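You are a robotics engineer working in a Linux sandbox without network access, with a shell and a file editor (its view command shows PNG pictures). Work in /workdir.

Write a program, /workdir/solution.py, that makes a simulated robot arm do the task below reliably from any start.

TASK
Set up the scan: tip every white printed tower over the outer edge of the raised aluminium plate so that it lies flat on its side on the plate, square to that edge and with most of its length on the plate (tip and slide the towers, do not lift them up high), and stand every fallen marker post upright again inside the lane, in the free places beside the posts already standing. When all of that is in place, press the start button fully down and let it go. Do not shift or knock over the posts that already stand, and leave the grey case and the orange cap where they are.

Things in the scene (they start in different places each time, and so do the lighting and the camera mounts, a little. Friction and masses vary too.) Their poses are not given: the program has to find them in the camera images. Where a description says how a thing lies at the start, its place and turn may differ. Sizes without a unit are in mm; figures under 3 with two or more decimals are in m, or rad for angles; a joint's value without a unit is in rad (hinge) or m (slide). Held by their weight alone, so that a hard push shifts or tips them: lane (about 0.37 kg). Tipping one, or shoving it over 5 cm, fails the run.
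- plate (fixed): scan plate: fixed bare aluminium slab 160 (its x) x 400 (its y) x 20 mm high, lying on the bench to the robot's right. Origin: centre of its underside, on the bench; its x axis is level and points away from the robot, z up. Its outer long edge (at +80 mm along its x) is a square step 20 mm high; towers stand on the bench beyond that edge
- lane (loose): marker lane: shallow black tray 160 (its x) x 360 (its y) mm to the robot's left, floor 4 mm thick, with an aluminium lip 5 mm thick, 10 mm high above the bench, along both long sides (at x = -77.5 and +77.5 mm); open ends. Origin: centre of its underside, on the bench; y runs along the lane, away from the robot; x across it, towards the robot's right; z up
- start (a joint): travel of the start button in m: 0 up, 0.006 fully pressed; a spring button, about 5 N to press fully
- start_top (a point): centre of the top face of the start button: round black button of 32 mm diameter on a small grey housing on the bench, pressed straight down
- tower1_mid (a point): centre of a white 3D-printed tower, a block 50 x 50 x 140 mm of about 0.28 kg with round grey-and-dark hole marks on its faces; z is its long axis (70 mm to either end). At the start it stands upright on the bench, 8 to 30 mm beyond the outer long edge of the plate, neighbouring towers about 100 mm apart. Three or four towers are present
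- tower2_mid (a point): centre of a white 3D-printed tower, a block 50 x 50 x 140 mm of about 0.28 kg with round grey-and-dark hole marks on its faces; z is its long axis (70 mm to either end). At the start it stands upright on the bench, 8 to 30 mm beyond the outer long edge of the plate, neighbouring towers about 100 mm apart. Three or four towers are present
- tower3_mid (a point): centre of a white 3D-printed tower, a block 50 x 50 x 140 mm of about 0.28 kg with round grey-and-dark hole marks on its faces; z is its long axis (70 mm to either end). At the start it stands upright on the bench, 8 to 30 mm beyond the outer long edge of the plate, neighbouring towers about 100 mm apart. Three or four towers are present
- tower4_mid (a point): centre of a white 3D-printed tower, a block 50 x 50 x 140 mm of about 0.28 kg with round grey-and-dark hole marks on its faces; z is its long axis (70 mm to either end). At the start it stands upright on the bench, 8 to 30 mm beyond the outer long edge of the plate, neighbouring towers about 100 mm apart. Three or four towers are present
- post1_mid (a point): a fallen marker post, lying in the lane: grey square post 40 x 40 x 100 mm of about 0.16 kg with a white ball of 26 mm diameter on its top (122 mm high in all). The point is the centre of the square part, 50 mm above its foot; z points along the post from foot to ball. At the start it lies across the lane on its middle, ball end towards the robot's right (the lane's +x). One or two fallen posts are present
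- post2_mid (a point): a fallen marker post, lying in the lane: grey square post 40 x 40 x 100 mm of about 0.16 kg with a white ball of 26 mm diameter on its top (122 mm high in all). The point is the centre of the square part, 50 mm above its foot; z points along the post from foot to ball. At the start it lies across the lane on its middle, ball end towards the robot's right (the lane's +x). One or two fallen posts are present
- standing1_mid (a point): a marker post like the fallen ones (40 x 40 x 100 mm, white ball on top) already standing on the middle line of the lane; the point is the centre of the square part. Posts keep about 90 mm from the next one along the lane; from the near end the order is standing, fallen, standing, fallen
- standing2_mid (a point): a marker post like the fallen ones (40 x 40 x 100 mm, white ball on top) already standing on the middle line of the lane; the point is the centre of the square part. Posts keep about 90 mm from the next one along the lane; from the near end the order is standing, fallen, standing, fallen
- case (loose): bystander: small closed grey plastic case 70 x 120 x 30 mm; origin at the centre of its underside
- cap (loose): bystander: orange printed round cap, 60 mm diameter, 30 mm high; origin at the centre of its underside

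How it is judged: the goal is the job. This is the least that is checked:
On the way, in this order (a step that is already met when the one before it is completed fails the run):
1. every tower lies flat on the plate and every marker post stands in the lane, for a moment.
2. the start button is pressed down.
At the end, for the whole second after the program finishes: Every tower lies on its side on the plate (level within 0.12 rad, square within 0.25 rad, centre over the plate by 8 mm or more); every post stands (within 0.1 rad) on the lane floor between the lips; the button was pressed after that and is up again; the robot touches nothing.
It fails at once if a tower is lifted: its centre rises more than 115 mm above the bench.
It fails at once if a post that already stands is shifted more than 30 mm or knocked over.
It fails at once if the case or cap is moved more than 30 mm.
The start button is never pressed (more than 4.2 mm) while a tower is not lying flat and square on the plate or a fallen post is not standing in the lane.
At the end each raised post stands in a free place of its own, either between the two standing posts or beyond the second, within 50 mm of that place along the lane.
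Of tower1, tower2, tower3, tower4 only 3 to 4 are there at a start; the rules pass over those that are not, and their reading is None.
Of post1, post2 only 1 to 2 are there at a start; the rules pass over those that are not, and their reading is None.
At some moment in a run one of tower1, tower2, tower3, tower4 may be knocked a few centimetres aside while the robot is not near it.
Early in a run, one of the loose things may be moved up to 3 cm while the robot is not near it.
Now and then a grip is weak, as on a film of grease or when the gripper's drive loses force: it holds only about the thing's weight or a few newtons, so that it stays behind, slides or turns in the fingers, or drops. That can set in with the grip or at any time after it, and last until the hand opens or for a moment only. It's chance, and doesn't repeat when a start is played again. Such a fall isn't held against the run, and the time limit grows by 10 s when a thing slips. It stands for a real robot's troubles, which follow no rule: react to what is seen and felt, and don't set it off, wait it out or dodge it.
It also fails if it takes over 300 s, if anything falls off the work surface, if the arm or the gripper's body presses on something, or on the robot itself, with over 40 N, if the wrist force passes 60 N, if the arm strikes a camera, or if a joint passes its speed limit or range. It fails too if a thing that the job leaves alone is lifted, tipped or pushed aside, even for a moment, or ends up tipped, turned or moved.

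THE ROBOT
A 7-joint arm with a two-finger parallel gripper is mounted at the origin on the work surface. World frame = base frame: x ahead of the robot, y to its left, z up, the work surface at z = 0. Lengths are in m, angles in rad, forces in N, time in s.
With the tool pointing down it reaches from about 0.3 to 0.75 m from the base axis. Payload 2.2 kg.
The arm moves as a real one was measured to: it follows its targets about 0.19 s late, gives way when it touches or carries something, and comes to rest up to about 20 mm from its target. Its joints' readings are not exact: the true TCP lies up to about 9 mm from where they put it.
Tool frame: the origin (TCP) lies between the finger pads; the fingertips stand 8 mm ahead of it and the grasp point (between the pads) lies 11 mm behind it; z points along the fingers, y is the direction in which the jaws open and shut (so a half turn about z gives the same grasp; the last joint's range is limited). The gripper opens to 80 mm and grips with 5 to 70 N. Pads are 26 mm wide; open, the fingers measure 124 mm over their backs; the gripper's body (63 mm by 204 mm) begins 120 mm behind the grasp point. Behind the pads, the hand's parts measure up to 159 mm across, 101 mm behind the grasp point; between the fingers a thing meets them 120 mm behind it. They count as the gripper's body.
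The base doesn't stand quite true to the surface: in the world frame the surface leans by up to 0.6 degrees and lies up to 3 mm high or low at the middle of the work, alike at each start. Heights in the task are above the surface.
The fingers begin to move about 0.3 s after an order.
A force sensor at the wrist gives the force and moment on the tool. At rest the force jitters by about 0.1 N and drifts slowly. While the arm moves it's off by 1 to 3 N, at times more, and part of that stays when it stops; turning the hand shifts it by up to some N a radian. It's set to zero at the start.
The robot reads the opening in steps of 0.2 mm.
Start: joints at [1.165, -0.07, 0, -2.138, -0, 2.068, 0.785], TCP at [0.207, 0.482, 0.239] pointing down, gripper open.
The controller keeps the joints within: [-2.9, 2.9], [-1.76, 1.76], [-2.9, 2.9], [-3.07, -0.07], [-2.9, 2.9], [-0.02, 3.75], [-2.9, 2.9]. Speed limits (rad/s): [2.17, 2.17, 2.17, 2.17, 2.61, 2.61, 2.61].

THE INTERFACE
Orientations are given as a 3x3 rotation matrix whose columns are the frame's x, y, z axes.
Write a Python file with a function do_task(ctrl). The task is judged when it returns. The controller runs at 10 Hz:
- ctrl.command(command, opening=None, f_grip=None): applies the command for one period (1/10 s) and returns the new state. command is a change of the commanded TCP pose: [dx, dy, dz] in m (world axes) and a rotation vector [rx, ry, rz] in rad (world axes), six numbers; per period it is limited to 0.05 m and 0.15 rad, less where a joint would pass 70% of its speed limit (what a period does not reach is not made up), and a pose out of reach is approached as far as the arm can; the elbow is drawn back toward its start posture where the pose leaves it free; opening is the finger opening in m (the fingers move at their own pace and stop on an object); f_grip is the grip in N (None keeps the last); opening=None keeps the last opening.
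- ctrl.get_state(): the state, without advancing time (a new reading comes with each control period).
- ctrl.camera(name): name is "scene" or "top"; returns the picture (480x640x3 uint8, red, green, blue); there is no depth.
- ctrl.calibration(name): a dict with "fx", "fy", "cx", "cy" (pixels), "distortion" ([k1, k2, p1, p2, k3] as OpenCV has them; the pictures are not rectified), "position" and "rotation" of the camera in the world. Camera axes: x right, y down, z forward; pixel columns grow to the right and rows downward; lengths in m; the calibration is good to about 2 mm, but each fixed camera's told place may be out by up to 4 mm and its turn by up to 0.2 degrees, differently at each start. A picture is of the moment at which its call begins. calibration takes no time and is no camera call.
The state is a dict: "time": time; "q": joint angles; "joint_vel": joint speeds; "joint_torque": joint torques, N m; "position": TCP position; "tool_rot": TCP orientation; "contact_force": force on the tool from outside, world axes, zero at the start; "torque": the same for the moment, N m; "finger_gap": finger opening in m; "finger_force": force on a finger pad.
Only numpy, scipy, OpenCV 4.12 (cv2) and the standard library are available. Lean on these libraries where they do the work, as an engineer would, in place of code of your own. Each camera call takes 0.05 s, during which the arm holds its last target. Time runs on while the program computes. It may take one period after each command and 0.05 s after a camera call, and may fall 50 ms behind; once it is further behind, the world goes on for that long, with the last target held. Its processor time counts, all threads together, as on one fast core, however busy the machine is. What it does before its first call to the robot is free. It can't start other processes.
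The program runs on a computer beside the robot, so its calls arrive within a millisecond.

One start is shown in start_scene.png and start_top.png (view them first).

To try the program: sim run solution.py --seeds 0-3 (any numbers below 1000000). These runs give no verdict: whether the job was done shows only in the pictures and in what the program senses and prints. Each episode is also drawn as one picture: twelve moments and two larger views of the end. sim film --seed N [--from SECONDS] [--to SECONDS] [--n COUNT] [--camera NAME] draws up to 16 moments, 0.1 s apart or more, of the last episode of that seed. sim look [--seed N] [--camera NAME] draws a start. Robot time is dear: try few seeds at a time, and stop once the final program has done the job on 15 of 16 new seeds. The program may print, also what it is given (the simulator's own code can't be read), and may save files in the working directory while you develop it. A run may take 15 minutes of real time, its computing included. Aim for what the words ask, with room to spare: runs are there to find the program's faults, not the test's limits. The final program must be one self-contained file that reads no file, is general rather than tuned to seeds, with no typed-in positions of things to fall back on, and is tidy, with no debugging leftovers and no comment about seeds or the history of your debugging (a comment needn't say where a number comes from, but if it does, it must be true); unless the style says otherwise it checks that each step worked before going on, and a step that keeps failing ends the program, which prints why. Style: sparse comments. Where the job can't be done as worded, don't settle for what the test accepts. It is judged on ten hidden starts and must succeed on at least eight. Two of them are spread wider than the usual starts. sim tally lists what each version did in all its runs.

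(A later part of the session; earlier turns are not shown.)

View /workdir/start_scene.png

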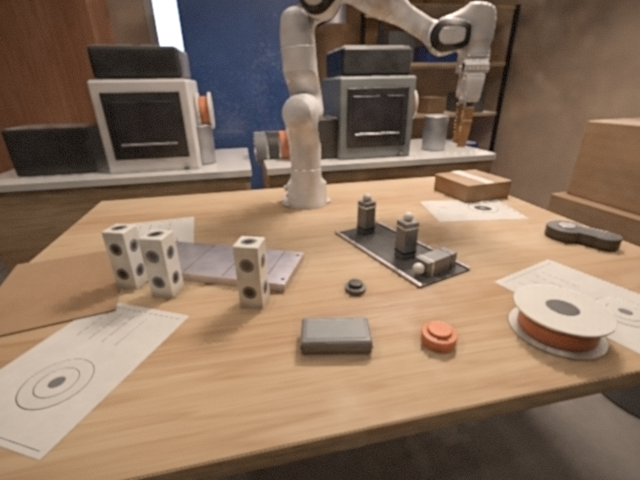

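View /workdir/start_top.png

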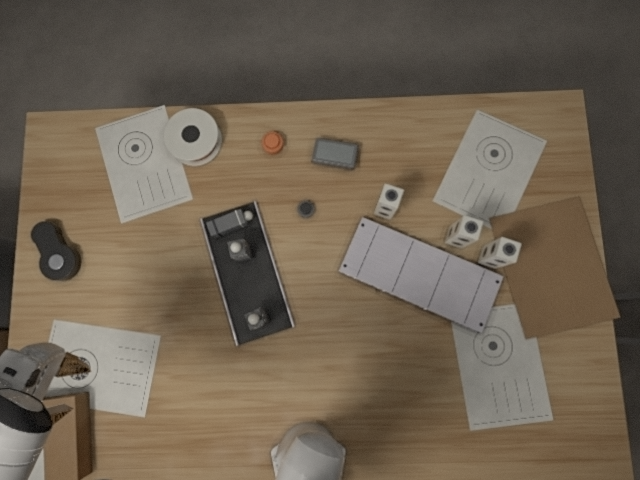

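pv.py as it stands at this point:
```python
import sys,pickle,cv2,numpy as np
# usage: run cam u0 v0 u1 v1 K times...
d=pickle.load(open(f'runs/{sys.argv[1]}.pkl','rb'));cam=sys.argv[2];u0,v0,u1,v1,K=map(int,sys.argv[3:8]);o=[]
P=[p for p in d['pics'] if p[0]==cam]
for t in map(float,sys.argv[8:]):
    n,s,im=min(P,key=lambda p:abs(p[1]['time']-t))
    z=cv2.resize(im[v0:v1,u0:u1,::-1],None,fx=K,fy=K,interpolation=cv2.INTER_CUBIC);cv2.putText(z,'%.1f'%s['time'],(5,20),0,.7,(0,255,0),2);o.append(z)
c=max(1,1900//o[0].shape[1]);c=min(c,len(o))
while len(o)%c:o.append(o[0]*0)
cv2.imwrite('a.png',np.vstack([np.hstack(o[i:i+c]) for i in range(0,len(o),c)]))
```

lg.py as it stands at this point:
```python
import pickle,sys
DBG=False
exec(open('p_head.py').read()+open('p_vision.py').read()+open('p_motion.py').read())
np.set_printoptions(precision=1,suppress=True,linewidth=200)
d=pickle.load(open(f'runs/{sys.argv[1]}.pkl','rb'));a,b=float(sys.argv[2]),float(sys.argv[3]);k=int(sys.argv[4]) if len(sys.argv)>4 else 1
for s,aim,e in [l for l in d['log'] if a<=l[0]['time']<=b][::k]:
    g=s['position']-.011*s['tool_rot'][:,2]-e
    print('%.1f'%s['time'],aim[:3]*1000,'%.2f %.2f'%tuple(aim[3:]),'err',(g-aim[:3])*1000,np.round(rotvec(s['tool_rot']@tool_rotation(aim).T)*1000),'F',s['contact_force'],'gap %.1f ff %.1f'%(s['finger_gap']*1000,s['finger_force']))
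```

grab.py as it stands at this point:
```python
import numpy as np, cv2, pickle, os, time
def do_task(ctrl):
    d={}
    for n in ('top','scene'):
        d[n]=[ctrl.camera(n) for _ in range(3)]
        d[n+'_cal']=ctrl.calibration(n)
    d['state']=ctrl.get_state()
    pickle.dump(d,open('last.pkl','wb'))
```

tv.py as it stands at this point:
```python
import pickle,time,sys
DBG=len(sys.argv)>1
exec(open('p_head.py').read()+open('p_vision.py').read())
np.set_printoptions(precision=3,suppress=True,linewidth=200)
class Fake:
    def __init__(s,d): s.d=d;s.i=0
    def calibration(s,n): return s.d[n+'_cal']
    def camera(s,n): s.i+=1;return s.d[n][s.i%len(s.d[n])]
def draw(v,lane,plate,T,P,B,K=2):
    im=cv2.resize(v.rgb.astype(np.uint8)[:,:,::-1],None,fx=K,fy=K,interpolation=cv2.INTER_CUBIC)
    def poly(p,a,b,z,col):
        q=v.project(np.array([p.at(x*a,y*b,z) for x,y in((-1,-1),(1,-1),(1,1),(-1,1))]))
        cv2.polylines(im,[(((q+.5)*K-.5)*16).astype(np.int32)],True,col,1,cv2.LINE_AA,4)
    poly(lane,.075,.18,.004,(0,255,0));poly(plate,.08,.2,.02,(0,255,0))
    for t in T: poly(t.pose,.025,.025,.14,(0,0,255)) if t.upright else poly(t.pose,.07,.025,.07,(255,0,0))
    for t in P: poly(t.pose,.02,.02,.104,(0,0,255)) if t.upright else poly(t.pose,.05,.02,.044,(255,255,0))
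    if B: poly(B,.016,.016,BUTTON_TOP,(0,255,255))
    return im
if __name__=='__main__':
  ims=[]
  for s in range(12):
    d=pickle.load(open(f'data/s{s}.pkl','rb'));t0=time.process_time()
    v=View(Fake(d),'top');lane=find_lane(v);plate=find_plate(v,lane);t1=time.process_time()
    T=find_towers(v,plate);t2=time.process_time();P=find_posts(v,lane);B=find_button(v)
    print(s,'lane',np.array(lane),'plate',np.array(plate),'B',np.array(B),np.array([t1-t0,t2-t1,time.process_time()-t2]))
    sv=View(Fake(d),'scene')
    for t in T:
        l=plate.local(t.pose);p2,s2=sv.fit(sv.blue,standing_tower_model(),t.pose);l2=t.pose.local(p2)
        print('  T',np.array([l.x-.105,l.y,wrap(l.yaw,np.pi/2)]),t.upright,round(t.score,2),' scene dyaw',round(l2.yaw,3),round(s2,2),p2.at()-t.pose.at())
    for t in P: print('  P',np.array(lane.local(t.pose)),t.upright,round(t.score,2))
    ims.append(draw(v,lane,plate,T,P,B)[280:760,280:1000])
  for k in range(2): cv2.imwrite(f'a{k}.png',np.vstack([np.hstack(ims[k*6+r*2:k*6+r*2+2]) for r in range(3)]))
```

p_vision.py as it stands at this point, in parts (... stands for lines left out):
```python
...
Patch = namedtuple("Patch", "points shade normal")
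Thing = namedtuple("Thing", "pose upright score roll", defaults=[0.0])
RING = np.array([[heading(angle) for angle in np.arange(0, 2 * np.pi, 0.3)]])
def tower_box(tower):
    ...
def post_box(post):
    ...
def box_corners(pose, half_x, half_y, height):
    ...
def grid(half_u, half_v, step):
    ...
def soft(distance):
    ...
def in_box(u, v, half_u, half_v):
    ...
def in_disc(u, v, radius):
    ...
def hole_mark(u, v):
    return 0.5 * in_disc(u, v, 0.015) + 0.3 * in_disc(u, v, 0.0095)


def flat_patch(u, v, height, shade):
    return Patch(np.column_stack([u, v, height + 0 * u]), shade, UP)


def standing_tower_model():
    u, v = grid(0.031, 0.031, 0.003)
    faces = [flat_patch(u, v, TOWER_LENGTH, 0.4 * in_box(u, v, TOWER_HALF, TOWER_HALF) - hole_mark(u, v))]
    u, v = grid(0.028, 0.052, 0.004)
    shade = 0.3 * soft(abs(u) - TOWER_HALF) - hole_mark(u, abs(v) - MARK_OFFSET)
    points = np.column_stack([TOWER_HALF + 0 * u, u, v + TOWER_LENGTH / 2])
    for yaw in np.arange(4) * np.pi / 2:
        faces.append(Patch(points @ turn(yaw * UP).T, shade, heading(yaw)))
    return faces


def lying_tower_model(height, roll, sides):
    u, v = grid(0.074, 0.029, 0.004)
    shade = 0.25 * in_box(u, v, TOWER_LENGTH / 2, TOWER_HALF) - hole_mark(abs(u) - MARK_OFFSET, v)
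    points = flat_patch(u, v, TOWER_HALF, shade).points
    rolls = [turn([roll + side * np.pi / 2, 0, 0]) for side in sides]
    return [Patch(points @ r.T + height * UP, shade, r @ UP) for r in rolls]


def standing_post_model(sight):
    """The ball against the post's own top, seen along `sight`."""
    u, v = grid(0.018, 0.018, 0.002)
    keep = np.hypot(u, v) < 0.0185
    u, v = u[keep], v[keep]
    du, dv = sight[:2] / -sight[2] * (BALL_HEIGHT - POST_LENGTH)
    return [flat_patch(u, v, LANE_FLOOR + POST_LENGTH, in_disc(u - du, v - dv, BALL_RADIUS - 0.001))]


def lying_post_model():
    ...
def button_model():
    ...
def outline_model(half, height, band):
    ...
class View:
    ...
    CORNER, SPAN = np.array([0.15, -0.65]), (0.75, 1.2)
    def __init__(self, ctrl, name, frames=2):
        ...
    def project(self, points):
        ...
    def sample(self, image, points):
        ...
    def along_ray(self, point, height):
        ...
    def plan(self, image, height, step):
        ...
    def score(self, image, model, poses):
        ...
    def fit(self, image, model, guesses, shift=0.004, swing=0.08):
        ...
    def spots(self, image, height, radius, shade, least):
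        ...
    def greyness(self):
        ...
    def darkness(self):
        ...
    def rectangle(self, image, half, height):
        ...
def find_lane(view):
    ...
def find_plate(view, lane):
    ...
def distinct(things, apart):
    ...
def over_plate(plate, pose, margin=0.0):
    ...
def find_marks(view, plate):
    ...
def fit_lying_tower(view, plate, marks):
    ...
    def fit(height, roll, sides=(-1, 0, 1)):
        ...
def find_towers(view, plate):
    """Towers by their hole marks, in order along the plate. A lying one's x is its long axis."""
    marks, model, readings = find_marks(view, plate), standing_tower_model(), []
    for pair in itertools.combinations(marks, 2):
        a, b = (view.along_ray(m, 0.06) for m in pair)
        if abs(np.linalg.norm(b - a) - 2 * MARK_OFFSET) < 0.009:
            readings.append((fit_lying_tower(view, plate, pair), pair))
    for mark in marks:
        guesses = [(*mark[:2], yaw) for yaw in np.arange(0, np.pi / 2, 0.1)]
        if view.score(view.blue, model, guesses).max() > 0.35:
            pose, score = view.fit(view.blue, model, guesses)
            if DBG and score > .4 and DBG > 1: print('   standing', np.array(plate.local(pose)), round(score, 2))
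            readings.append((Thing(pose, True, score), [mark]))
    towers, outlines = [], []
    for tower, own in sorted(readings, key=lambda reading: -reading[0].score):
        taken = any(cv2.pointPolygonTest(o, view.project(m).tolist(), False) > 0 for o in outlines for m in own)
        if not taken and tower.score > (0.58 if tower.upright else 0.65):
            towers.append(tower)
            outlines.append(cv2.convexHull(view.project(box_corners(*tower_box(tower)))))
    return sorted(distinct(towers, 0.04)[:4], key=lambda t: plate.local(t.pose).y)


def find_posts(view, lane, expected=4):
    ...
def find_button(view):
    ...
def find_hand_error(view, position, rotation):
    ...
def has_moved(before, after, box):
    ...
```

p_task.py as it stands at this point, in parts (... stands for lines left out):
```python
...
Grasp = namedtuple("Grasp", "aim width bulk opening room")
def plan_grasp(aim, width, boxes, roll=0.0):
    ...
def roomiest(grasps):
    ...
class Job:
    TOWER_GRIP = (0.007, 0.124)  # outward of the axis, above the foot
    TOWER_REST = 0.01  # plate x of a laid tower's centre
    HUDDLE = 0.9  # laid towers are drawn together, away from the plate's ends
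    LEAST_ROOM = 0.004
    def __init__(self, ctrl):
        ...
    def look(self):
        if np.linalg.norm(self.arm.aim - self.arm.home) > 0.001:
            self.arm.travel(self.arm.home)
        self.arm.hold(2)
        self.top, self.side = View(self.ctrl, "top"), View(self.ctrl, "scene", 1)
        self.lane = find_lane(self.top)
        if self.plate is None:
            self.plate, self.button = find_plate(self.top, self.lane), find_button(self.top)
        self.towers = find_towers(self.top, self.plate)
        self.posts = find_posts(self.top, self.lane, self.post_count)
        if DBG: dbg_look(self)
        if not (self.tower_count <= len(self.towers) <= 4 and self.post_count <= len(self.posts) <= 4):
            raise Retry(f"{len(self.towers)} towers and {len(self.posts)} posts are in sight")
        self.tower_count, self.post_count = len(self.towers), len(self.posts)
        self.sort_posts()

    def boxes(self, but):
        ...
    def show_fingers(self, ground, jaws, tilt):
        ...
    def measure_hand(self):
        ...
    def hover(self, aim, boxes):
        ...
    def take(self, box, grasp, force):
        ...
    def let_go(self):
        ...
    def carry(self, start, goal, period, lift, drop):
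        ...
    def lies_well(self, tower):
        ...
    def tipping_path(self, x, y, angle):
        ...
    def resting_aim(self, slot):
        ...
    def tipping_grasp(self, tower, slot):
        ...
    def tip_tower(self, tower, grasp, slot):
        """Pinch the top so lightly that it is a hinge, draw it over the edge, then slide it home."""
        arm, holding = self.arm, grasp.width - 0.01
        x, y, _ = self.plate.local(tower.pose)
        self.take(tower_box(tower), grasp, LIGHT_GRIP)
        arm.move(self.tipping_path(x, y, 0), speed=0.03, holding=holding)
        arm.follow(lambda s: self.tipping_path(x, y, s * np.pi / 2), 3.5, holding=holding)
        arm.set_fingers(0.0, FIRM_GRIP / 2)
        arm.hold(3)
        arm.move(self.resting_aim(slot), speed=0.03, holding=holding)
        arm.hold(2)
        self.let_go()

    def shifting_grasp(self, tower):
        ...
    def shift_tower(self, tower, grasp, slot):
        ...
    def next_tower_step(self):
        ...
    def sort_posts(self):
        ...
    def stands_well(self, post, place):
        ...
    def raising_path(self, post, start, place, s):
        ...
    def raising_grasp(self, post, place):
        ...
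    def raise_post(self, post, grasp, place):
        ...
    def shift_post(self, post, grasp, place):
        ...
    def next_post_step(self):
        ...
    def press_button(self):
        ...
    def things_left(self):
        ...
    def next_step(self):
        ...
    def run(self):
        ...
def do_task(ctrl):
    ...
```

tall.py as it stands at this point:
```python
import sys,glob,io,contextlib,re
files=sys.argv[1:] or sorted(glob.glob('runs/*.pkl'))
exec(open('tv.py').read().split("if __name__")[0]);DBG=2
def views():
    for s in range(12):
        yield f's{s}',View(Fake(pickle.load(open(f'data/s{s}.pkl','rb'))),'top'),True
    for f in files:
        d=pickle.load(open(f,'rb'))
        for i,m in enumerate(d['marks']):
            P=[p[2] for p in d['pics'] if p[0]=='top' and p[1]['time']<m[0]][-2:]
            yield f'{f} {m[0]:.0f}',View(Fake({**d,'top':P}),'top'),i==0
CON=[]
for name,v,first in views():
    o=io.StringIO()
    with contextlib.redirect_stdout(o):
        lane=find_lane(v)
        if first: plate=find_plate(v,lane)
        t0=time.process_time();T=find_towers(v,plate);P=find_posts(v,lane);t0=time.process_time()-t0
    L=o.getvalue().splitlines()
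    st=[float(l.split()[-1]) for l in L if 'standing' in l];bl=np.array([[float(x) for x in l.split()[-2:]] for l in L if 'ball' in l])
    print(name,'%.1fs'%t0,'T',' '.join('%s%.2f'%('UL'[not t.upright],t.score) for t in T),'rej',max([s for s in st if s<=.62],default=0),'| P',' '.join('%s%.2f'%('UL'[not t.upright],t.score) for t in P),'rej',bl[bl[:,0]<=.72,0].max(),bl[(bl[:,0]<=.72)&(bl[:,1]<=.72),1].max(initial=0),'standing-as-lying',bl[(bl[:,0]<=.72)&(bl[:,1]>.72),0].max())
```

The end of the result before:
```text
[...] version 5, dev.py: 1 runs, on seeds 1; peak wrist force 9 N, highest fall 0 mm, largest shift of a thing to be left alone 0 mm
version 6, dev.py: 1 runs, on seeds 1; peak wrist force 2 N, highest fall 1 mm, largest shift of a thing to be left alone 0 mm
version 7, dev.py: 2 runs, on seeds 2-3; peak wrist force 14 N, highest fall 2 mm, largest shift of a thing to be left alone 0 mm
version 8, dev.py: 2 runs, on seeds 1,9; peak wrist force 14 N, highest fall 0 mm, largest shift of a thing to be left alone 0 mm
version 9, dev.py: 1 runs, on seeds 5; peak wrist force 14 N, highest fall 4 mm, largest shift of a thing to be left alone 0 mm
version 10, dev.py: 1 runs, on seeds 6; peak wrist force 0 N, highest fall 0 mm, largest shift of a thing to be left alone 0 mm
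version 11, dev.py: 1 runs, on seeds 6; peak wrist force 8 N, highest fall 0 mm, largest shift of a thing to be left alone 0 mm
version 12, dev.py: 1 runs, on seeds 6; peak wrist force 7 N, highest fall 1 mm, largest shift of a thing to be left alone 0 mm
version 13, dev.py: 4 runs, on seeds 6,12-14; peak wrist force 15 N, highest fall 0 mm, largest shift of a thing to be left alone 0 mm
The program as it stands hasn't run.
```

```bash
cd /workdir; python3 pv.py 326484 top 280 130 510 340 4 35 56; cat > t4.py <<'E'
import sys;r=sys.argv[1];k=int(sys.argv[2])
exec(open('tv.py').read().split("if __name__")[0]);DBG=2
d=pickle.load(open(f'runs/{r}.pkl','rb'));m=d['marks'][k];plate=Pose(*m[2])
v=View(Fake({**d,'top':[p[2] for p in d['pics'] if p[0]=='top' and p[1]['time']<m[0]][-2:]}),'top')
print([np.array(plate.local(Pose(*v.along_ray(k,.07))))[:2] for k in find_marks(v,plate)])
find_towers(v,plate)
E
python3 t4.py 326484 -1; python3 lg.py 326484 43 52 3
```

View /workdir/a.png

```text
[array([0.15, 0.05]), array([-0.02 ,  0.136]), array([ 0.208, -0.008]), array([0.04 , 0.136]), array([-0.018, -0.129]), array([ 0.04 , -0.131]), array([-0.068, -0.261]), array([0.132, 0.005]), array([-0.03 , -0.091]), array([ 0.039, -0.094]), array([0.083, 0.054]), array([ 0.004, -0.322]), array([ 0.214, -0.128]), array([ 0.019, -0.2  ]), array([-0.269,  0.374])]
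   lying 0.0 [ 0.01   0.135 -0.02 ] 0.81
   lying 0.0 [ 0.01  -0.129  0.001] 0.63
   standing [0.127 0.055 1.674] 0.81
   standing [-0.032  0.135  1.564] 0.67
   standing [0.181 0.    1.354] 0.67
   standing [0.023 0.134 1.584] 0.67
   standing [-0.032 -0.113  1.824] 0.43
43.1 [ 473.9 -464.7  124. ] -2.13 0.00 err [ 0.3 -0.4 -0.1] [ 8.  3. 20.] F [0.5 0.8 0.5] gap 76.0 ff 0.0
43.4 [ 473.9 -464.7  124. ] -2.13 0.00 err [-0.4 -2.4 -0.1] [ 3.  3. 18.] F [ 0.3 -0.  -0.4] gap 50.4 ff 4.0
43.7 [ 473.9 -464.7  124. ] -2.13 0.00 err [ 0.1 -2.1 -0.3] [ 2.  3. 15.] F [-0.2  0.5  2.3] gap 50.2 ff 5.0
44.0 [ 473.6 -464.4  124.1] -2.12 -0.00 err [ 0.6 -2.4 -0.5] [ 1.  3. 12.] F [-0.5  0.4  3.2] gap 50.1 ff 5.0
44.3 [ 467.9 -460.9  125.6] -2.12 -0.00 err [ 5.8 -5.4 -1.9] [-1.  0. 11.] F [ 0.9 -0.3  2.2] gap 50.2 ff 5.0
44.6 [ 456.4 -453.8  127.6] -2.12 -0.00 err [ 9.2 -5.1 -3.5] [ 1. -3.  9.] F [1.4 0.1 0.9] gap 50.1 ff 5.0
44.9 [ 440.3 -443.9  127.8] -2.12 -0.00 err [ 9.6 -6.3 -0.6] [-3. -6.  4.] F [2.1 0.  0.5] gap 49.9 ff 5.0
45.2 [ 421.2 -432.1  124.5] -2.12 -0.00 err [ 7.7 -4.7  1.8] [-0. -3. -3.] F [1.2 0.1 2. ] gap 49.7 ff 5.0
45.5 [ 403.4 -421.1  118.2] -2.12 -0.00 err [ 4.8 -1.3 -0.7] [ 5.  1. -9.] F [ 1.3  0.3 -0.6] gap 49.7 ff 5.0
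45.8 [ 387.4 -411.1  108.4] -2.12 -0.00 err [ 5.9 -1.5  0.5] [  5.   2. -15.] F [ 1.8  0.  -1.4] gap 49.7 ff 5.0
46.1 [ 373.7 -402.7   95.5] -2.12 -0.00 err [ 4.6 -1.4  4.1] [  4.   2. -21.] F [ 2.6  0.3 -1.2] gap 49.7 ff 5.0
46.4 [ 363.4 -396.3   81.3] -2.12 -0.00 err [ 2.2 -0.2  4.7] [  3.   3. -24.] F [ 1.8  0.8 -0. ] gap 49.7 ff 5.0
46.7 [ 356.5 -392.    67.9] -2.12 -0.00 err [0.2 0.7 5.8] [  2.   3. -22.] F [1.4 0.6 0. ] gap 49.7 ff 5.0
47.0 [ 352.6 -389.6   57.7] -2.12 -0.00 err [-1.8  1.9  7.8] [ -0.   1. -20.] F [ 1.1  0.6 -0.3] gap 49.7 ff 5.0
47.3 [ 351.  -388.6   52.4] -2.12 -0.00 err [-2.9  2.9  5.1] [  0.   2. -18.] F [ 0.3  2.1 -0.2] gap 49.7 ff 5.0
47.6 [ 350.9 -388.6   52. ] -2.12 -0.00 err [-2.4  2.1  3.5] [ -2.   0. -16.] F [-0.2  1.7  2.1] gap 49.1 ff 17.5
47.9 [ 350.6 -387.9   52. ] -2.12 0.00 err [-1.8  1.1  2.8] [ -3.  -1. -14.] F [-0.7  1.7  2.7] gap 49.1 ff 17.5
48.2 [ 347.6 -380.5   52. ] -2.12 0.00 err [ 1.8 -6.2  2.2] [ -5.  -2. -12.] F [-0.5  0.6  3.7] gap 49.1 ff 17.5
48.5 [ 343.3 -369.7   52. ] -2.12 0.00 err [  6.4 -15.4   1.8] [-15.  -9.  -6.] F [ 0.7 -1.8  7.2] gap 49.1 ff 17.5
48.8 [ 340.3 -362.3   52. ] -2.12 0.00 err [ 6.5 -8.4  1.7] [-16. -15.   7.] F [ 2.1 -0.6  7.8] gap 49.1 ff 17.5
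49.1 [ 340.1 -361.7   52. ] -2.12 0.00 err [ 1.8 -0.7  1.7] [-14. -15.  11.] F [ 2.1 -0.3  7. ] gap 49.1 ff 17.5
49.4 [ 340.1 -361.7   52. ] -2.12 0.00 err [-1.   2.3 -0.7] [-10. -11.  11.] F [1.  1.5 0.5] gap 55.4 ff 0.0
49.7 [ 340.1 -361.7   52. ] -2.12 0.00 err [-8.3 10.1 -7.7] [ 4.  2. 11.] F [0.1 1.5 0.6] gap 69.9 ff 0.0
50.0 [ 340.1 -361.7   54.9] -2.12 0.00 err [-2.   3.4 -4.9] [-7. -8. 11.] F [0.3 0.7 0.6] gap 70.0 ff 0.0
50.3 [ 340.1 -361.7   66.8] -2.12 0.00 err [  1.3   0.  -11.5] [-7. -8. 11.] F [ 0.5  1.  -0.3] gap 70.0 ff 0.0
50.6 [ 340.1 -361.7   82.2] -2.12 0.00 err [  1.9  -0.1 -10.2] [-3. -6. 11.] F [0.7 1.5 0.3] gap 70.0 ff 0.0
50.9 [ 340.1 -361.7   94.1] -2.12 0.00 err [ 1.1  0.3 -2.8] [-3. -8. 10.] F [1.2 0.8 0.8] gap 70.0 ff 0.0
51.2 [ 340.1 -361.7  101. ] -2.12 0.00 err [-0.   0.7 -4.3] [-2. -8.  8.] F [ 0.7  1.  -0.3] gap 70.0 ff 0.0
51.5 [ 340.1 -361.7  143.5] -2.12 0.00 err [  1.3  -0.2 -20.3] [ 5. -3.  9.] F [ 0.1  1.4 -0.6] gap 70.0 ff 0.0
51.8 [ 340.1 -361.7  186. ] -2.12 0.00 err [ 2.1 -1.  -8.4] [  3. -10.   8.] F [-0.3  0.8  1. ] gap 70.0 ff 0.0
```

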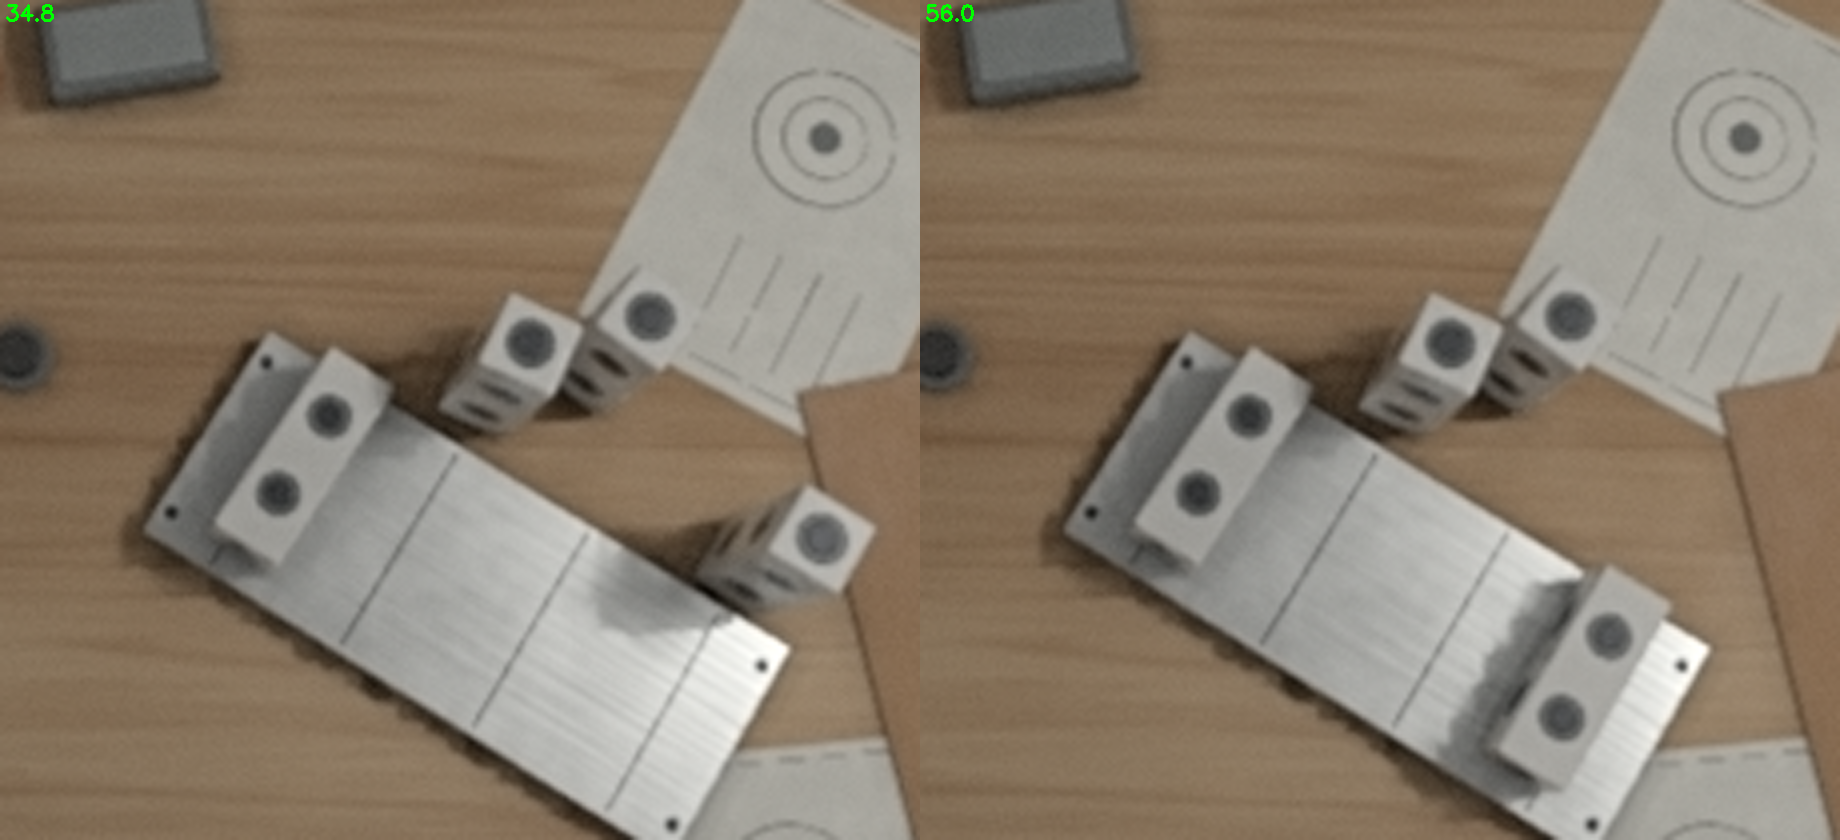

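```bash
cd /workdir; python3 - <<'E'
s=open('p_vision.py').read()
a=s.index("def standing_tower_model");b=s.index("def standing_post_model")
s=s[:a]+'''def standing_tower_model(rim):
    """With a positive rim it takes in some darker background, which shows the tower's turn."""
    u, v = grid(TOWER_HALF + rim, TOWER_HALF + rim, 0.003)
    faces = [flat_patch(u, v, TOWER_LENGTH, 0.4 * in_box(u, v, TOWER_HALF, TOWER_HALF) - hole_mark(u, v))]
    u, v = grid(TOWER_HALF + min(rim, 0.003), 0.052, 0.004)
    shade = 0.3 * soft(abs(u) - TOWER_HALF) - hole_mark(u, abs(v) - MARK_OFFSET)
    points = np.column_stack([TOWER_HALF + 0 * u, u, v + TOWER_LENGTH / 2])
    for yaw in np.arange(4) * np.pi / 2:
        faces.append(Patch(points @ turn(yaw * UP).T, shade, heading(yaw)))
    return faces


def lying_tower_model(height, roll, sides):
    u, v = grid(TOWER_LENGTH / 2 - 0.004, TOWER_HALF - 0.003, 0.003)
    top = flat_patch(u, v, TOWER_HALF, -hole_mark(abs(u) - MARK_OFFSET, v))
    rolls = [turn([roll + side * np.pi / 2, 0, 0]) for side in sides]
    return [Patch(top.points @ r.T + height * UP, top.shade, r @ UP) for r in rolls]


'''+s[b:]
s=s.replace("marks, model, readings = find_marks(view, plate), standing_tower_model(), []","marks, readings = find_marks(view, plate), []\n    faces, outlined = standing_tower_model(-0.003), standing_tower_model(0.006)")
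s=s.replace("""        if view.score(view.blue, model, guesses).max() > 0.35:
            pose, score = view.fit(view.blue, model, guesses)
""","""        if view.score(view.blue, faces, guesses).max() > 0.35:
            pose, _ = view.fit(view.blue, outlined, guesses)
            score = view.score(view.blue, faces, pose)[0]
""")
s=s.replace("    towers, outlines = [], []\n","    towers, outlines = [], []\n    if DBG and DBG > 1: READ[:] = [r[0] for r in readings]\n")
open('p_vision.py','w').write(s)
t=open('p_task.py').read()
t=t.replace("""        arm.set_fingers(0.0, FIRM_GRIP / 2)
        arm.hold(3)
        arm.move(self.resting_aim(slot), speed=0.03, holding=holding)
""","""        arm.hold(2)
        arm.set_fingers(0.0, FIRM_GRIP / 2)
        arm.stop()
        arm.move(at_height(self.resting_aim(slot), arm.aim[2] + 0.002), speed=0.03, holding=holding)
""")
open('p_task.py','w').write(t)
E
for s in $(seq 100 139); do sim run grab.py --seeds $s >/dev/null; mv last.pkl data/s$s.pkl; done
cat > tall.py <<'E'
import sys,glob,io,contextlib,re
files=sorted(glob.glob('runs/*.pkl'))
exec(open('tv.py').read().split("if __name__")[0]);DBG=2;READ=[]
cv2.setNumThreads(1)
def one(a):
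    f,k=a;d=pickle.load(open(f,'rb'));o=io.StringIO()
    if k is None: v=View(Fake(d),'top')
    else: m=d['marks'][k];v=View(Fake({**d,'top':[p[2] for p in d['pics'] if p[0]=='top' and p[1]['time']<m[0]][-2:]}),'top')
    with contextlib.redirect_stdout(o):
      try:
        lane=find_lane(v);plate=find_plate(v,lane) if k is None else Pose(*m[2])
        T=find_towers(v,plate);P=find_posts(v,lane,3 if k is None else 4);B=find_button(v) if k in (None,0) else None
      except Retry as e: return f'{f} {e}',None
    rej=[r for r in READ if not any(r is t for t in T)]
    free=[r for r in rej if all(np.linalg.norm(r.pose.at()-t.pose.at())>.09 for t in T)]
    mx=lambda L:max([r.score for r in L],default=0)
    s='%s %s T %s | rejU %.2f rejL %.2f free %.2f | P %s'%(f[5:-4],k,' '.join('%s%.2f'%('UL'[not t.upright],t.score) for t in T),mx([r for r in rej if r.upright]),mx([r for r in rej if not r.upright]),mx(free),' '.join('%s%.2f'%('UL'[not t.upright],t.score) for t in P))
    if k is None:
        pl=np.array([plate.local(t.pose) for t in T]);ll=np.array([lane.local(t.pose) for t in P])
        s+=' | gap %s y %s ly %s'%(np.int32(pl[:,0]*1000-105),np.int32(pl[:,1]*1000),np.int32(ll[:,1]*1000))
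    return s,draw(v,lane,plate,T,P,B,1)[130:380,130:510] if k is None else None
if __name__=='__main__':
    from multiprocessing import Pool
    jobs=[(f,None) for f in sorted(glob.glob('data/s*.pkl'))]
    if len(sys.argv)>1: jobs=[(f,k) for f in files for k in range(0,len(pickle.load(open(f,'rb'))['marks']),2)]
    R=Pool(4).map(one,jobs)
    for s,_ in R:print(s)
    I=[i for _,i in R if i is not None]
    while len(I)%30:I.append(I[0]*0)
    for k in range(len(I)//30):cv2.imwrite(f'a{k}.png',np.vstack([np.hstack(I[k*30+r*5:k*30+r*5+5]) for r in range(6)]))
E
export OMP_NUM_THREADS=1; python3 tall.py; python3 tall.py runs
```

```text
s0 None T U0.90 U0.91 U0.92 U0.91 | rejU 0.56 rejL 0.66 free 0.56 | P U0.97 U0.93 L0.91 | gap [25 25 10 21] y [-154  -48   47  149] ly [-134   46  128]
s1 None T U0.90 U0.90 U0.90 | rejU 0.55 rejL 0.62 free 0.55 | P U0.95 L0.94 U0.97 L0.91 | gap [15 11 26] y [-146  -50  152] ly [-124  -45   53  139]
s10 None T U0.92 U0.90 U0.93 U0.90 | rejU 0.47 rejL 0.63 free 0.42 | P U0.96 L0.95 U0.96 L0.91 | gap [19 12 13 18] y [-146  -46   54  148] ly [-138  -51   40  125]
s100 None T U0.90 U0.89 U0.91 U0.94 | rejU 0.54 rejL 0.59 free 0.47 | P U0.97 L0.95 U0.96 L0.85 | gap [20 27 27 25] y [-149  -49   55  153] ly [-131  -41   54  143]
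s101 None T U0.59 U0.95 U0.93 U0.94 | rejU 0.47 rejL 0.64 free 0.47 | P U0.98 L0.94 U0.98 | gap [-182   19   17   18] y [-255 -153  -49   49] ly [-137  -48   42]
s102 None T U0.90 U0.90 U0.90 U0.90 | rejU 0.49 rejL 0.49 free 0.49 | P U0.96 L0.89 U0.94 L0.93 | gap [23 26 26 24] y [-151  -54   45  149] ly [-127  -39   51  134]
s103 None T U0.89 U0.92 U0.92 | rejU 0.58 rejL 0.66 free 0.58 | P U0.91 L0.91 U0.93 L0.91 | gap [17 14 12] y [-145  -53   46] ly [-134  -33   50  139]
s104 None T U0.91 U0.89 U0.90 U0.95 | rejU 0.66 rejL 0.58 free 0.66 | P U0.97 L0.96 U0.97 L0.89 | gap [23 16 20 27] y [-146  -51   48  150] ly [-122  -39   51  145]
s105 None T U0.83 U0.91 U0.89 | rejU 0.48 rejL 0.62 free 0.48 | P U0.94 L0.90 U0.89 L0.81 | gap [12 18 16] y [-152  -50  146] ly [-130  -45   48  136]
s106 None T U0.92 U0.95 U0.91 | rejU 0.53 rejL 0.70 free 0.53 | P U0.93 L0.81 U0.94 L0.93 | gap [27 10 10] y [-152   48  146] ly [-135  -47   47  134]
s107 None T U0.92 U0.94 U0.95 | rejU 0.56 rejL 0.48 free 0.56 | P U0.94 L0.89 U0.95 L0.91 | gap [10 15 22] y [-153  -52  153] ly [-129  -46   44  135]
s108 None T U0.92 U0.89 U0.90 | rejU 0.53 rejL 0.60 free 0.53 | P U0.96 L0.84 U0.91 L0.88 | gap [17 11 16] y [-154   50  152] ly [-133  -44   46  136]
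s109 None T U0.93 U0.90 U0.89 U0.91 | rejU 0.47 rejL 0.62 free 0.46 | P U0.96 L0.93 U0.98 L0.90 | gap [22 27 19 25] y [-151  -51   47  147] ly [-137  -51   39  127]
s11 None T U0.93 U0.92 U0.96 | rejU 0.57 rejL 0.34 free 0.57 | P U0.98 L0.94 U0.98 | gap [22 22 27] y [-152  -49   47] ly [-144  -57   43]
s110 None T U0.86 U0.88 U0.91 U0.91 | rejU 0.61 rejL 0.52 free 0.61 | P U0.97 L0.95 U0.96 L0.92 | gap [12 18 25 16] y [-147  -46   54  152] ly [-133  -51   44  129]
s111 None T U0.91 U0.91 U0.88 | rejU 0.56 rejL 0.67 free 0.56 | P U0.96 L0.94 U0.97 | gap [11 15 26] y [-151  -48  153] ly [-141  -48   36]
s112 None T U0.89 U0.86 U0.87 U0.91 | rejU 0.51 rejL 0.64 free 0.51 | P U0.93 L0.84 U0.92 | gap [27 13 12 13] y [-147  -47   48  145] ly [-135  -41   39]
s113 None T U0.61 U0.90 U0.90 U0.92 | rejU 0.49 rejL 0.62 free 0.49 | P U0.94 L0.90 U0.98 L0.94 | gap [-160   14   24   12] y [-221 -153   47  145] ly [-122  -36   52  137]
s114 None T U0.82 U0.89 U0.90 | rejU 0.51 rejL 0.61 free 0.51 | P U0.91 L0.82 U0.88 | gap [20 25 14] y [-152  -53  149] ly [-130  -50   45]
s115 None T U0.94 U0.94 U0.91 U0.96 | rejU 0.48 rejL 0.58 free 0.48 | P U0.95 L0.93 U0.92 L0.83 | gap [18 21 14 26] y [-154  -46   49  145] ly [-129  -44   49  132]
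s116 None T U0.58 U0.94 U0.92 U0.89 | rejU 0.47 rejL 0.62 free 0.43 | P U0.98 L0.92 U0.97 | gap [-250   26   23   11] y [-168  -47   52  146] ly [-128  -41   53]
s117 None T U0.93 U0.95 U0.91 | rejU 0.57 rejL 0.46 free 0.57 | P U0.97 L0.93 U0.94 | gap [10 22 11] y [-145  -51  149] ly [-125  -31   47]
s118 None T U0.93 U0.91 U0.95 U0.93 | rejU 0.60 rejL 0.34 free 0.60 | P U0.97 L0.86 U0.94 | gap [22 19 27 20] y [-149  -47   55  150] ly [-128  -42   53]
s119 None T U0.90 U0.88 U0.93 U0.91 | rejU 0.56 rejL 0.60 free 0.56 | P U0.98 L0.90 U0.98 | gap [13 12 19 28] y [-147  -52   46  152] ly [-125  -37   51]
s120 None T U0.90 U0.87 U0.87 | rejU 0.50 rejL 0.58 free 0.50 | P U0.96 L0.94 U0.98 L0.92 | gap [15 18 12] y [-153  -54   46] ly [-129  -44   49  138]
s121 None T U0.93 U0.90 U0.91 | rejU 0.48 rejL 0.67 free 0.48 | P U0.94 L0.89 U0.90 L0.68 | gap [27 22 18] y [-151   48  152] ly [-139  -52   37  132]
s122 None T U0.88 U0.94 U0.95 U0.89 | rejU 0.55 rejL 0.65 free 0.55 | P U0.95 U0.93 L0.83 | gap [21 14 20 15] y [-153  -48   51  153] ly [-132   44  133]
s123 None T U0.85 U0.87 U0.85 | rejU 0.56 rejL 0.48 free 0.56 | P U0.93 L0.90 U0.90 L0.74 | gap [24 26 14] y [-153  -53   46] ly [-131  -41   50  138]
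s124 None T U0.85 U0.86 U0.90 U0.91 | rejU 0.49 rejL 0.54 free 0.49 | P U0.97 L0.88 U0.97 L0.93 | gap [28 22 27 15] y [-153  -47   47  148] ly [-123  -38   51  139]
s125 None T U0.91 U0.91 U0.90 U0.94 | rejU 0.49 rejL 0.62 free 0.44 | P U0.94 L0.87 U0.94 L0.91 | gap [14 15 14 16] y [-146  -53   47  147] ly [-128  -39   52  141]
s126 None T U0.88 U0.89 U0.87 | rejU 0.55 rejL 0.46 free 0.55 | P U0.94 L0.93 U0.92 L0.93 | gap [13 12 16] y [-150  -46   55] ly [-132  -49   51  134]
s127 None T U0.95 U0.94 U0.93 | rejU 0.52 rejL 0.50 free 0.52 | P U0.96 U0.94 L0.92 | gap [27 20 28] y [-151  -51  152] ly [-136   46  126]
s128 None T U0.93 U0.92 U0.93 | rejU 0.57 rejL 0.63 free 0.57 | P U0.98 L0.94 U0.98 L0.89 | gap [27 28 15] y [-56  53 144] ly [-135  -48   50  126]
s129 None T U0.90 U0.92 U0.94 | rejU 0.56 rejL 0.67 free 0.56 | P U0.97 U0.98 L0.90 | gap [24 16 24] y [-50  51 153] ly [-143   35  133]
s130 None T U0.87 U0.88 U0.88 U0.93 | rejU 0.50 rejL 0.63 free 0.50 | P U0.92 L0.85 U0.90 L0.86 | gap [21 18 10 16] y [-152  -50   50  147] ly [-130  -45   48  138]
s131 None T U0.93 U0.91 U0.93 | rejU 0.46 rejL 0.60 free 0.43 | P U0.96 L0.92 U0.97 L0.86 | gap [26 14 24] y [-54  44 147] ly [-136  -50   42  134]
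s132 None T U0.88 U0.88 U0.90 | rejU 0.55 rejL 0.63 free 0.55 | P U0.94 L0.87 U0.93 | gap [23 23 24] y [-52  51 149] ly [-135  -41   47]
s133 None T U0.88 U0.93 U0.91 U0.90 | rejU 0.43 rejL 0.58 free 0.43 | P U0.94 L0.89 U0.93 L0.91 | gap [13 24 25 20] y [-146  -50   54  154] ly [-130  -36   56  141]
s134 None T U0.85 U0.89 U0.90 U0.91 | rejU 0.59 rejL 0.59 free 0.59 | P U0.96 U0.96 L0.95 | gap [11 15 14 15] y [-151  -49   46  150] ly [-128   50  140]
s135 None T U0.92 U0.88 U0.90 U0.94 | rejU 0.48 rejL 0.56 free 0.48 | P U0.95 L0.90 U0.92 L0.86 | gap [12 27 18 22] y [-144  -46   50  155] ly [-140  -57   39  133]
s136 None T U0.89 U0.90 U0.91 U0.92 | rejU 0.49 rejL 0.56 free 0.49 | P U0.92 U0.97 L0.92 | gap [12 22 27 20] y [-151  -53   53  146] ly [-130   50  141]
data/s137.pkl the start button is not in sight
s138 None T U0.85 U0.84 U0.89 | rejU 0.54 rejL 0.60 free 0.54 | P U0.93 L0.91 U0.90 | gap [13 14  9] y [-150  -44  156] ly [-139  -48   48]
s139 None T U0.91 U0.89 U0.90 | rejU 0.51 rejL 0.46 free 0.51 | P U0.94 L0.88 U0.91 | gap [12 10 19] y [-144   54  155] ly [-140  -48   39]
s2 None T U0.88 U0.91 U0.91 U0.93 | rejU 0.55 rejL 0.65 free 0.50 | P U0.90 L0.85 U0.88 L0.80 | gap [17 27 16 15] y [-147  -47   51  155] ly [-140  -48   48  131]
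s3 None T U0.86 U0.86 U0.93 U0.94 | rejU 0.45 rejL 0.69 free 0.40 | P U0.91 L0.91 U0.90 L0.79 | gap [17 15 10 26] y [-148  -47   55  152] ly [-132  -47   50  138]
s4 None T U0.91 U0.92 U0.94 | rejU 0.58 rejL 0.62 free 0.58 | P U0.96 U0.96 L0.93 | gap [27 22 18] y [-46  54 149] ly [-131   53  142]
s5 None T U0.92 U0.90 U0.96 U0.94 | rejU 0.57 rejL 0.66 free 0.57 | P U0.95 L0.92 U0.94 L0.91 | gap [16 16 19 21] y [-144  -48   48  154] ly [-137  -41   46  134]
s6 None T U0.88 U0.88 U0.95 U0.93 | rejU 0.43 rejL 0.57 free 0.43 | P U0.94 L0.92 U0.98 L0.86 | gap [10 10 21 23] y [-144  -51   47  151] ly [-138  -51   46  138]
s7 None T U0.60 U0.91 U0.95 U0.92 | rejU 0.50 rejL 0.53 free 0.47 | P U0.95 U0.93 L0.79 | gap [-244   28   14   11] y [-227  -47   46  151] ly [-131   45  142]
s8 None T U0.90 U0.90 U0.91 U0.90 | rejU 0.68 rejL 0.59 free 0.68 | P U0.94 L0.94 U0.97 L0.85 | gap [13 14 26  9] y [-153  -49   46  146] ly [-141  -53   37  127]
s9 None T U0.91 U0.90 U0.91 U0.92 | rejU 0.54 rejL 0.66 free 0.54 | P U0.94 L0.92 U0.91 L0.88 | gap [10 15 14 25] y [-145  -46   54  156] ly [-140  -46   46  125]
306891 0 T U0.90 U0.91 U0.90 | rejU 0.56 rejL 0.61 free 0.56 | P U0.95 L0.94 U0.96 L0.91
306891 2 T U0.89 U0.90 L0.98 | rejU 0.76 rejL 0.63 free 0.56 | P U0.95 L0.94 U0.97 L0.91
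306891 4 T L0.97 U0.59 L0.98 L0.97 | rejU 0.81 rejL 0.64 free 0.55 | P U0.96 L0.94 U0.97 L0.92
306891 6 T L0.95 U0.59 L0.96 L0.98 | rejU 0.81 rejL 0.64 free 0.55 | P U0.95 U0.96 U0.97 L0.92
306891 8 T L0.96 U0.59 L0.97 L0.98 | rejU 0.81 rejL 0.70 free 0.55 | P U0.95 U0.96 U0.97 U0.96
314957 0 T U0.91 U0.90 U0.91 U0.92 | rejU 0.54 rejL 0.66 free 0.54 | P U0.94 L0.92 U0.91 L0.88
314957 2 T U0.91 U0.90 U0.90 L0.98 | rejU 0.79 rejL 0.65 free 0.50 | P U0.92 L0.92 U0.90 L0.88
314957 4 T U0.92 L0.98 L0.98 L0.97 | rejU 0.81 rejL 0.66 free 0.50 | P U0.92 L0.91 U0.90 L0.88
314957 6 T L0.97 L0.98 L0.98 L0.97 | rejU 0.81 rejL 0.56 free 0.50 | P U0.92 L0.92 U0.90 L0.88
314957 8 T L0.97 L0.98 L0.98 L0.97 | rejU 0.81 rejL 0.57 free 0.53 | P U0.92 U0.92 U0.90 L0.88
314957 10 T L0.97 L0.98 L0.98 L0.97 | rejU 0.81 rejL 0.56 free 0.52 | P U0.93 U0.92 U0.91 U0.93
315794 0 T U0.92 U0.90 U0.96 U0.94 | rejU 0.56 rejL 0.66 free 0.56 | P U0.95 L0.92 U0.94 L0.91
315794 2 T U0.92 U0.90 U0.96 L0.99 | rejU 0.81 rejL 0.64 free 0.56 | P U0.96 L0.91 U0.93 L0.91
315794 4 T U0.92 U0.90 U0.90 L0.91 | rejU 0.72 rejL 0.59 free 0.56 | P U0.96 L0.92 U0.94 L0.91
315794 6 T L0.99 U0.90 U0.90 L0.99 | rejU 0.82 rejL 0.66 free 0.57 | P U0.96 L0.91 U0.94 L0.91
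315794 8 T L0.99 U0.90 L0.98 L0.99 | rejU 0.82 rejL 0.62 free 0.57 | P U0.95 L0.91 U0.93 L0.91
315794 10 T L0.99 L0.99 L0.98 L0.99 | rejU 0.82 rejL 0.61 free 0.56 | P U0.96 L0.81 U0.94 L0.91
315794 12 T L0.99 L0.99 L0.98 L0.99 | rejU 0.82 rejL 0.61 free 0.56 | P U0.96 U0.94 U0.94 L0.84
315794 14 T L0.99 L0.99 L0.98 L0.99 | rejU 0.82 rejL 0.61 free 0.57 | P U0.96 U0.94 U0.94 U0.94
316571 0 T U0.88 U0.91 U0.91 U0.93 | rejU 0.54 rejL 0.65 free 0.49 | P U0.90 L0.85 U0.88 L0.80
316571 2 T U0.87 U0.91 U0.90 L0.99 | rejU 0.80 rejL 0.62 free 0.42 | P U0.90 L0.84 U0.88 L0.80
316571 4 T U0.92 L0.99 L0.98 L0.98 | rejU 0.80 rejL 0.00 free 0.43 | P U0.90 L0.84 U0.88 L0.80
316571 6 T L0.98 L0.99 L0.98 L0.98 | rejU 0.79 rejL 0.56 free 0.40 | P U0.90 L0.84 U0.88 L0.80
316571 8 T L0.98 L0.99 L0.98 L0.98 | rejU 0.80 rejL 0.56 free 0.41 | P U0.90 U0.90 U0.88 U0.85
316571 10 T L0.98 L0.99 L0.99 L0.99 | rejU 0.80 rejL 0.54 free 0.47 | P U0.90 U0.91 U0.88 U0.85
326484 0 T U0.83 U0.88 U0.91 U0.92 | rejU 0.51 rejL 0.57 free 0.45 | P U0.97 L0.88 U0.96 L0.92
326484 2 T U0.84 U0.85 U0.91 L0.98 | rejU 0.82 rejL 0.53 free 0.45 | P U0.97 L0.88 U0.96 L0.92
326484 4 T L0.98 U0.85 U0.91 L0.98 | rejU 0.82 rejL 0.64 free 0.45 | P U0.97 L0.88 U0.96 L0.92
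326484 6 T L0.98 U0.85 U0.91 L0.98 | rejU 0.82 rejL 0.64 free 0.47 | P U0.97 L0.88 U0.97 L0.92
326484 8 T L0.98 U0.85 U0.91 L0.98 | rejU 0.82 rejL 0.64 free 0.45 | P U0.97 L0.88 U0.96 L0.92
329835 0 T U0.86 U0.86 U0.93 U0.93 | rejU 0.46 rejL 0.69 free 0.39 | P U0.91 L0.91 U0.90 L0.79
329835 2 T U0.86 U0.87 U0.93 L0.98 | rejU 0.76 rejL 0.68 free 0.40 | P U0.91 L0.91 U0.90 L0.79
329835 4 T U0.92 L0.98 L0.98 L0.92 | rejU 0.80 rejL 0.57 free 0.40 | P U0.91 L0.91 U0.90 L0.79
329835 6 T L0.98 L0.98 L0.98 L0.98 | rejU 0.80 rejL 0.47 free 0.40 | P U0.92 L0.91 U0.90 L0.79
329835 8 T L0.98 L0.98 L0.98 L0.98 | rejU 0.80 rejL 0.47 free 0.48 | P U0.91 U0.91 U0.90 L0.79
329835 10 T L0.98 L0.98 L0.98 L0.98 | rejU 0.80 rejL 0.47 free 0.49 | P U0.91 U0.91 U0.91 U0.88
337296 0 T U0.91 U0.89 U0.92 | rejU 0.54 rejL 0.51 free 0.54 | P U0.95 L0.92 U0.94
337296 2 T U0.91 U0.89 L0.99 | rejU 0.86 rejL 0.51 free 0.55 | P U0.95 L0.92 U0.93
337296 4 T L0.99 L0.99 L0.99 | rejU 0.87 rejL 0.65 free 0.54 | P U0.95 L0.92 U0.94
337296 6 T L0.99 L0.99 L0.99 | rejU 0.87 rejL 0.65 free 0.55 | P U0.95 U0.94 U0.94
340175 0 T U0.90 U0.89 U0.93 | rejU 0.48 rejL 0.64 free 0.45 | P U0.91 L0.80 U0.89 L0.91
340175 2 T U0.90 U0.89 L0.99 | rejU 0.82 rejL 0.64 free 0.45 | P U0.91 L0.80 U0.89 L0.91
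340175 4 T U0.89 L0.99 L0.99 | rejU 0.82 rejL 0.64 free 0.46 | P U0.91 L0.80 U0.89 L0.91
340175 6 T L0.99 L0.99 L0.99 | rejU 0.82 rejL 0.67 free 0.45 | P U0.90 U0.89 U0.89 L0.91
340175 8 T L0.99 L0.99 L0.99 | rejU 0.82 rejL 0.67 free 0.45 | P U0.90 U0.89 U0.89 U0.93
343846 0 T U0.90 U0.88 U0.95 U0.93 | rejU 0.43 rejL 0.57 free 0.43 | P U0.94 L0.92 U0.98 L0.86
343846 2 T U0.80 U0.89 U0.95 L0.98 | rejU 0.79 rejL 0.59 free 0.43 | P U0.95 L0.92 U0.98 L0.85
343846 4 T U0.91 U0.88 L0.98 L0.98 | rejU 0.83 rejL 0.52 free 0.43 | P U0.95 L0.92 U0.98 L0.85
343846 6 T L0.99 L0.99 L0.98 L0.99 | rejU 0.83 rejL 0.61 free 0.44 | P U0.95 L0.92 U0.98 L0.85
343846 8 T L0.99 L0.99 L0.98 L0.99 | rejU 0.83 rejL 0.64 free 0.41 | P U0.94 U0.97 U0.98 U0.97
```

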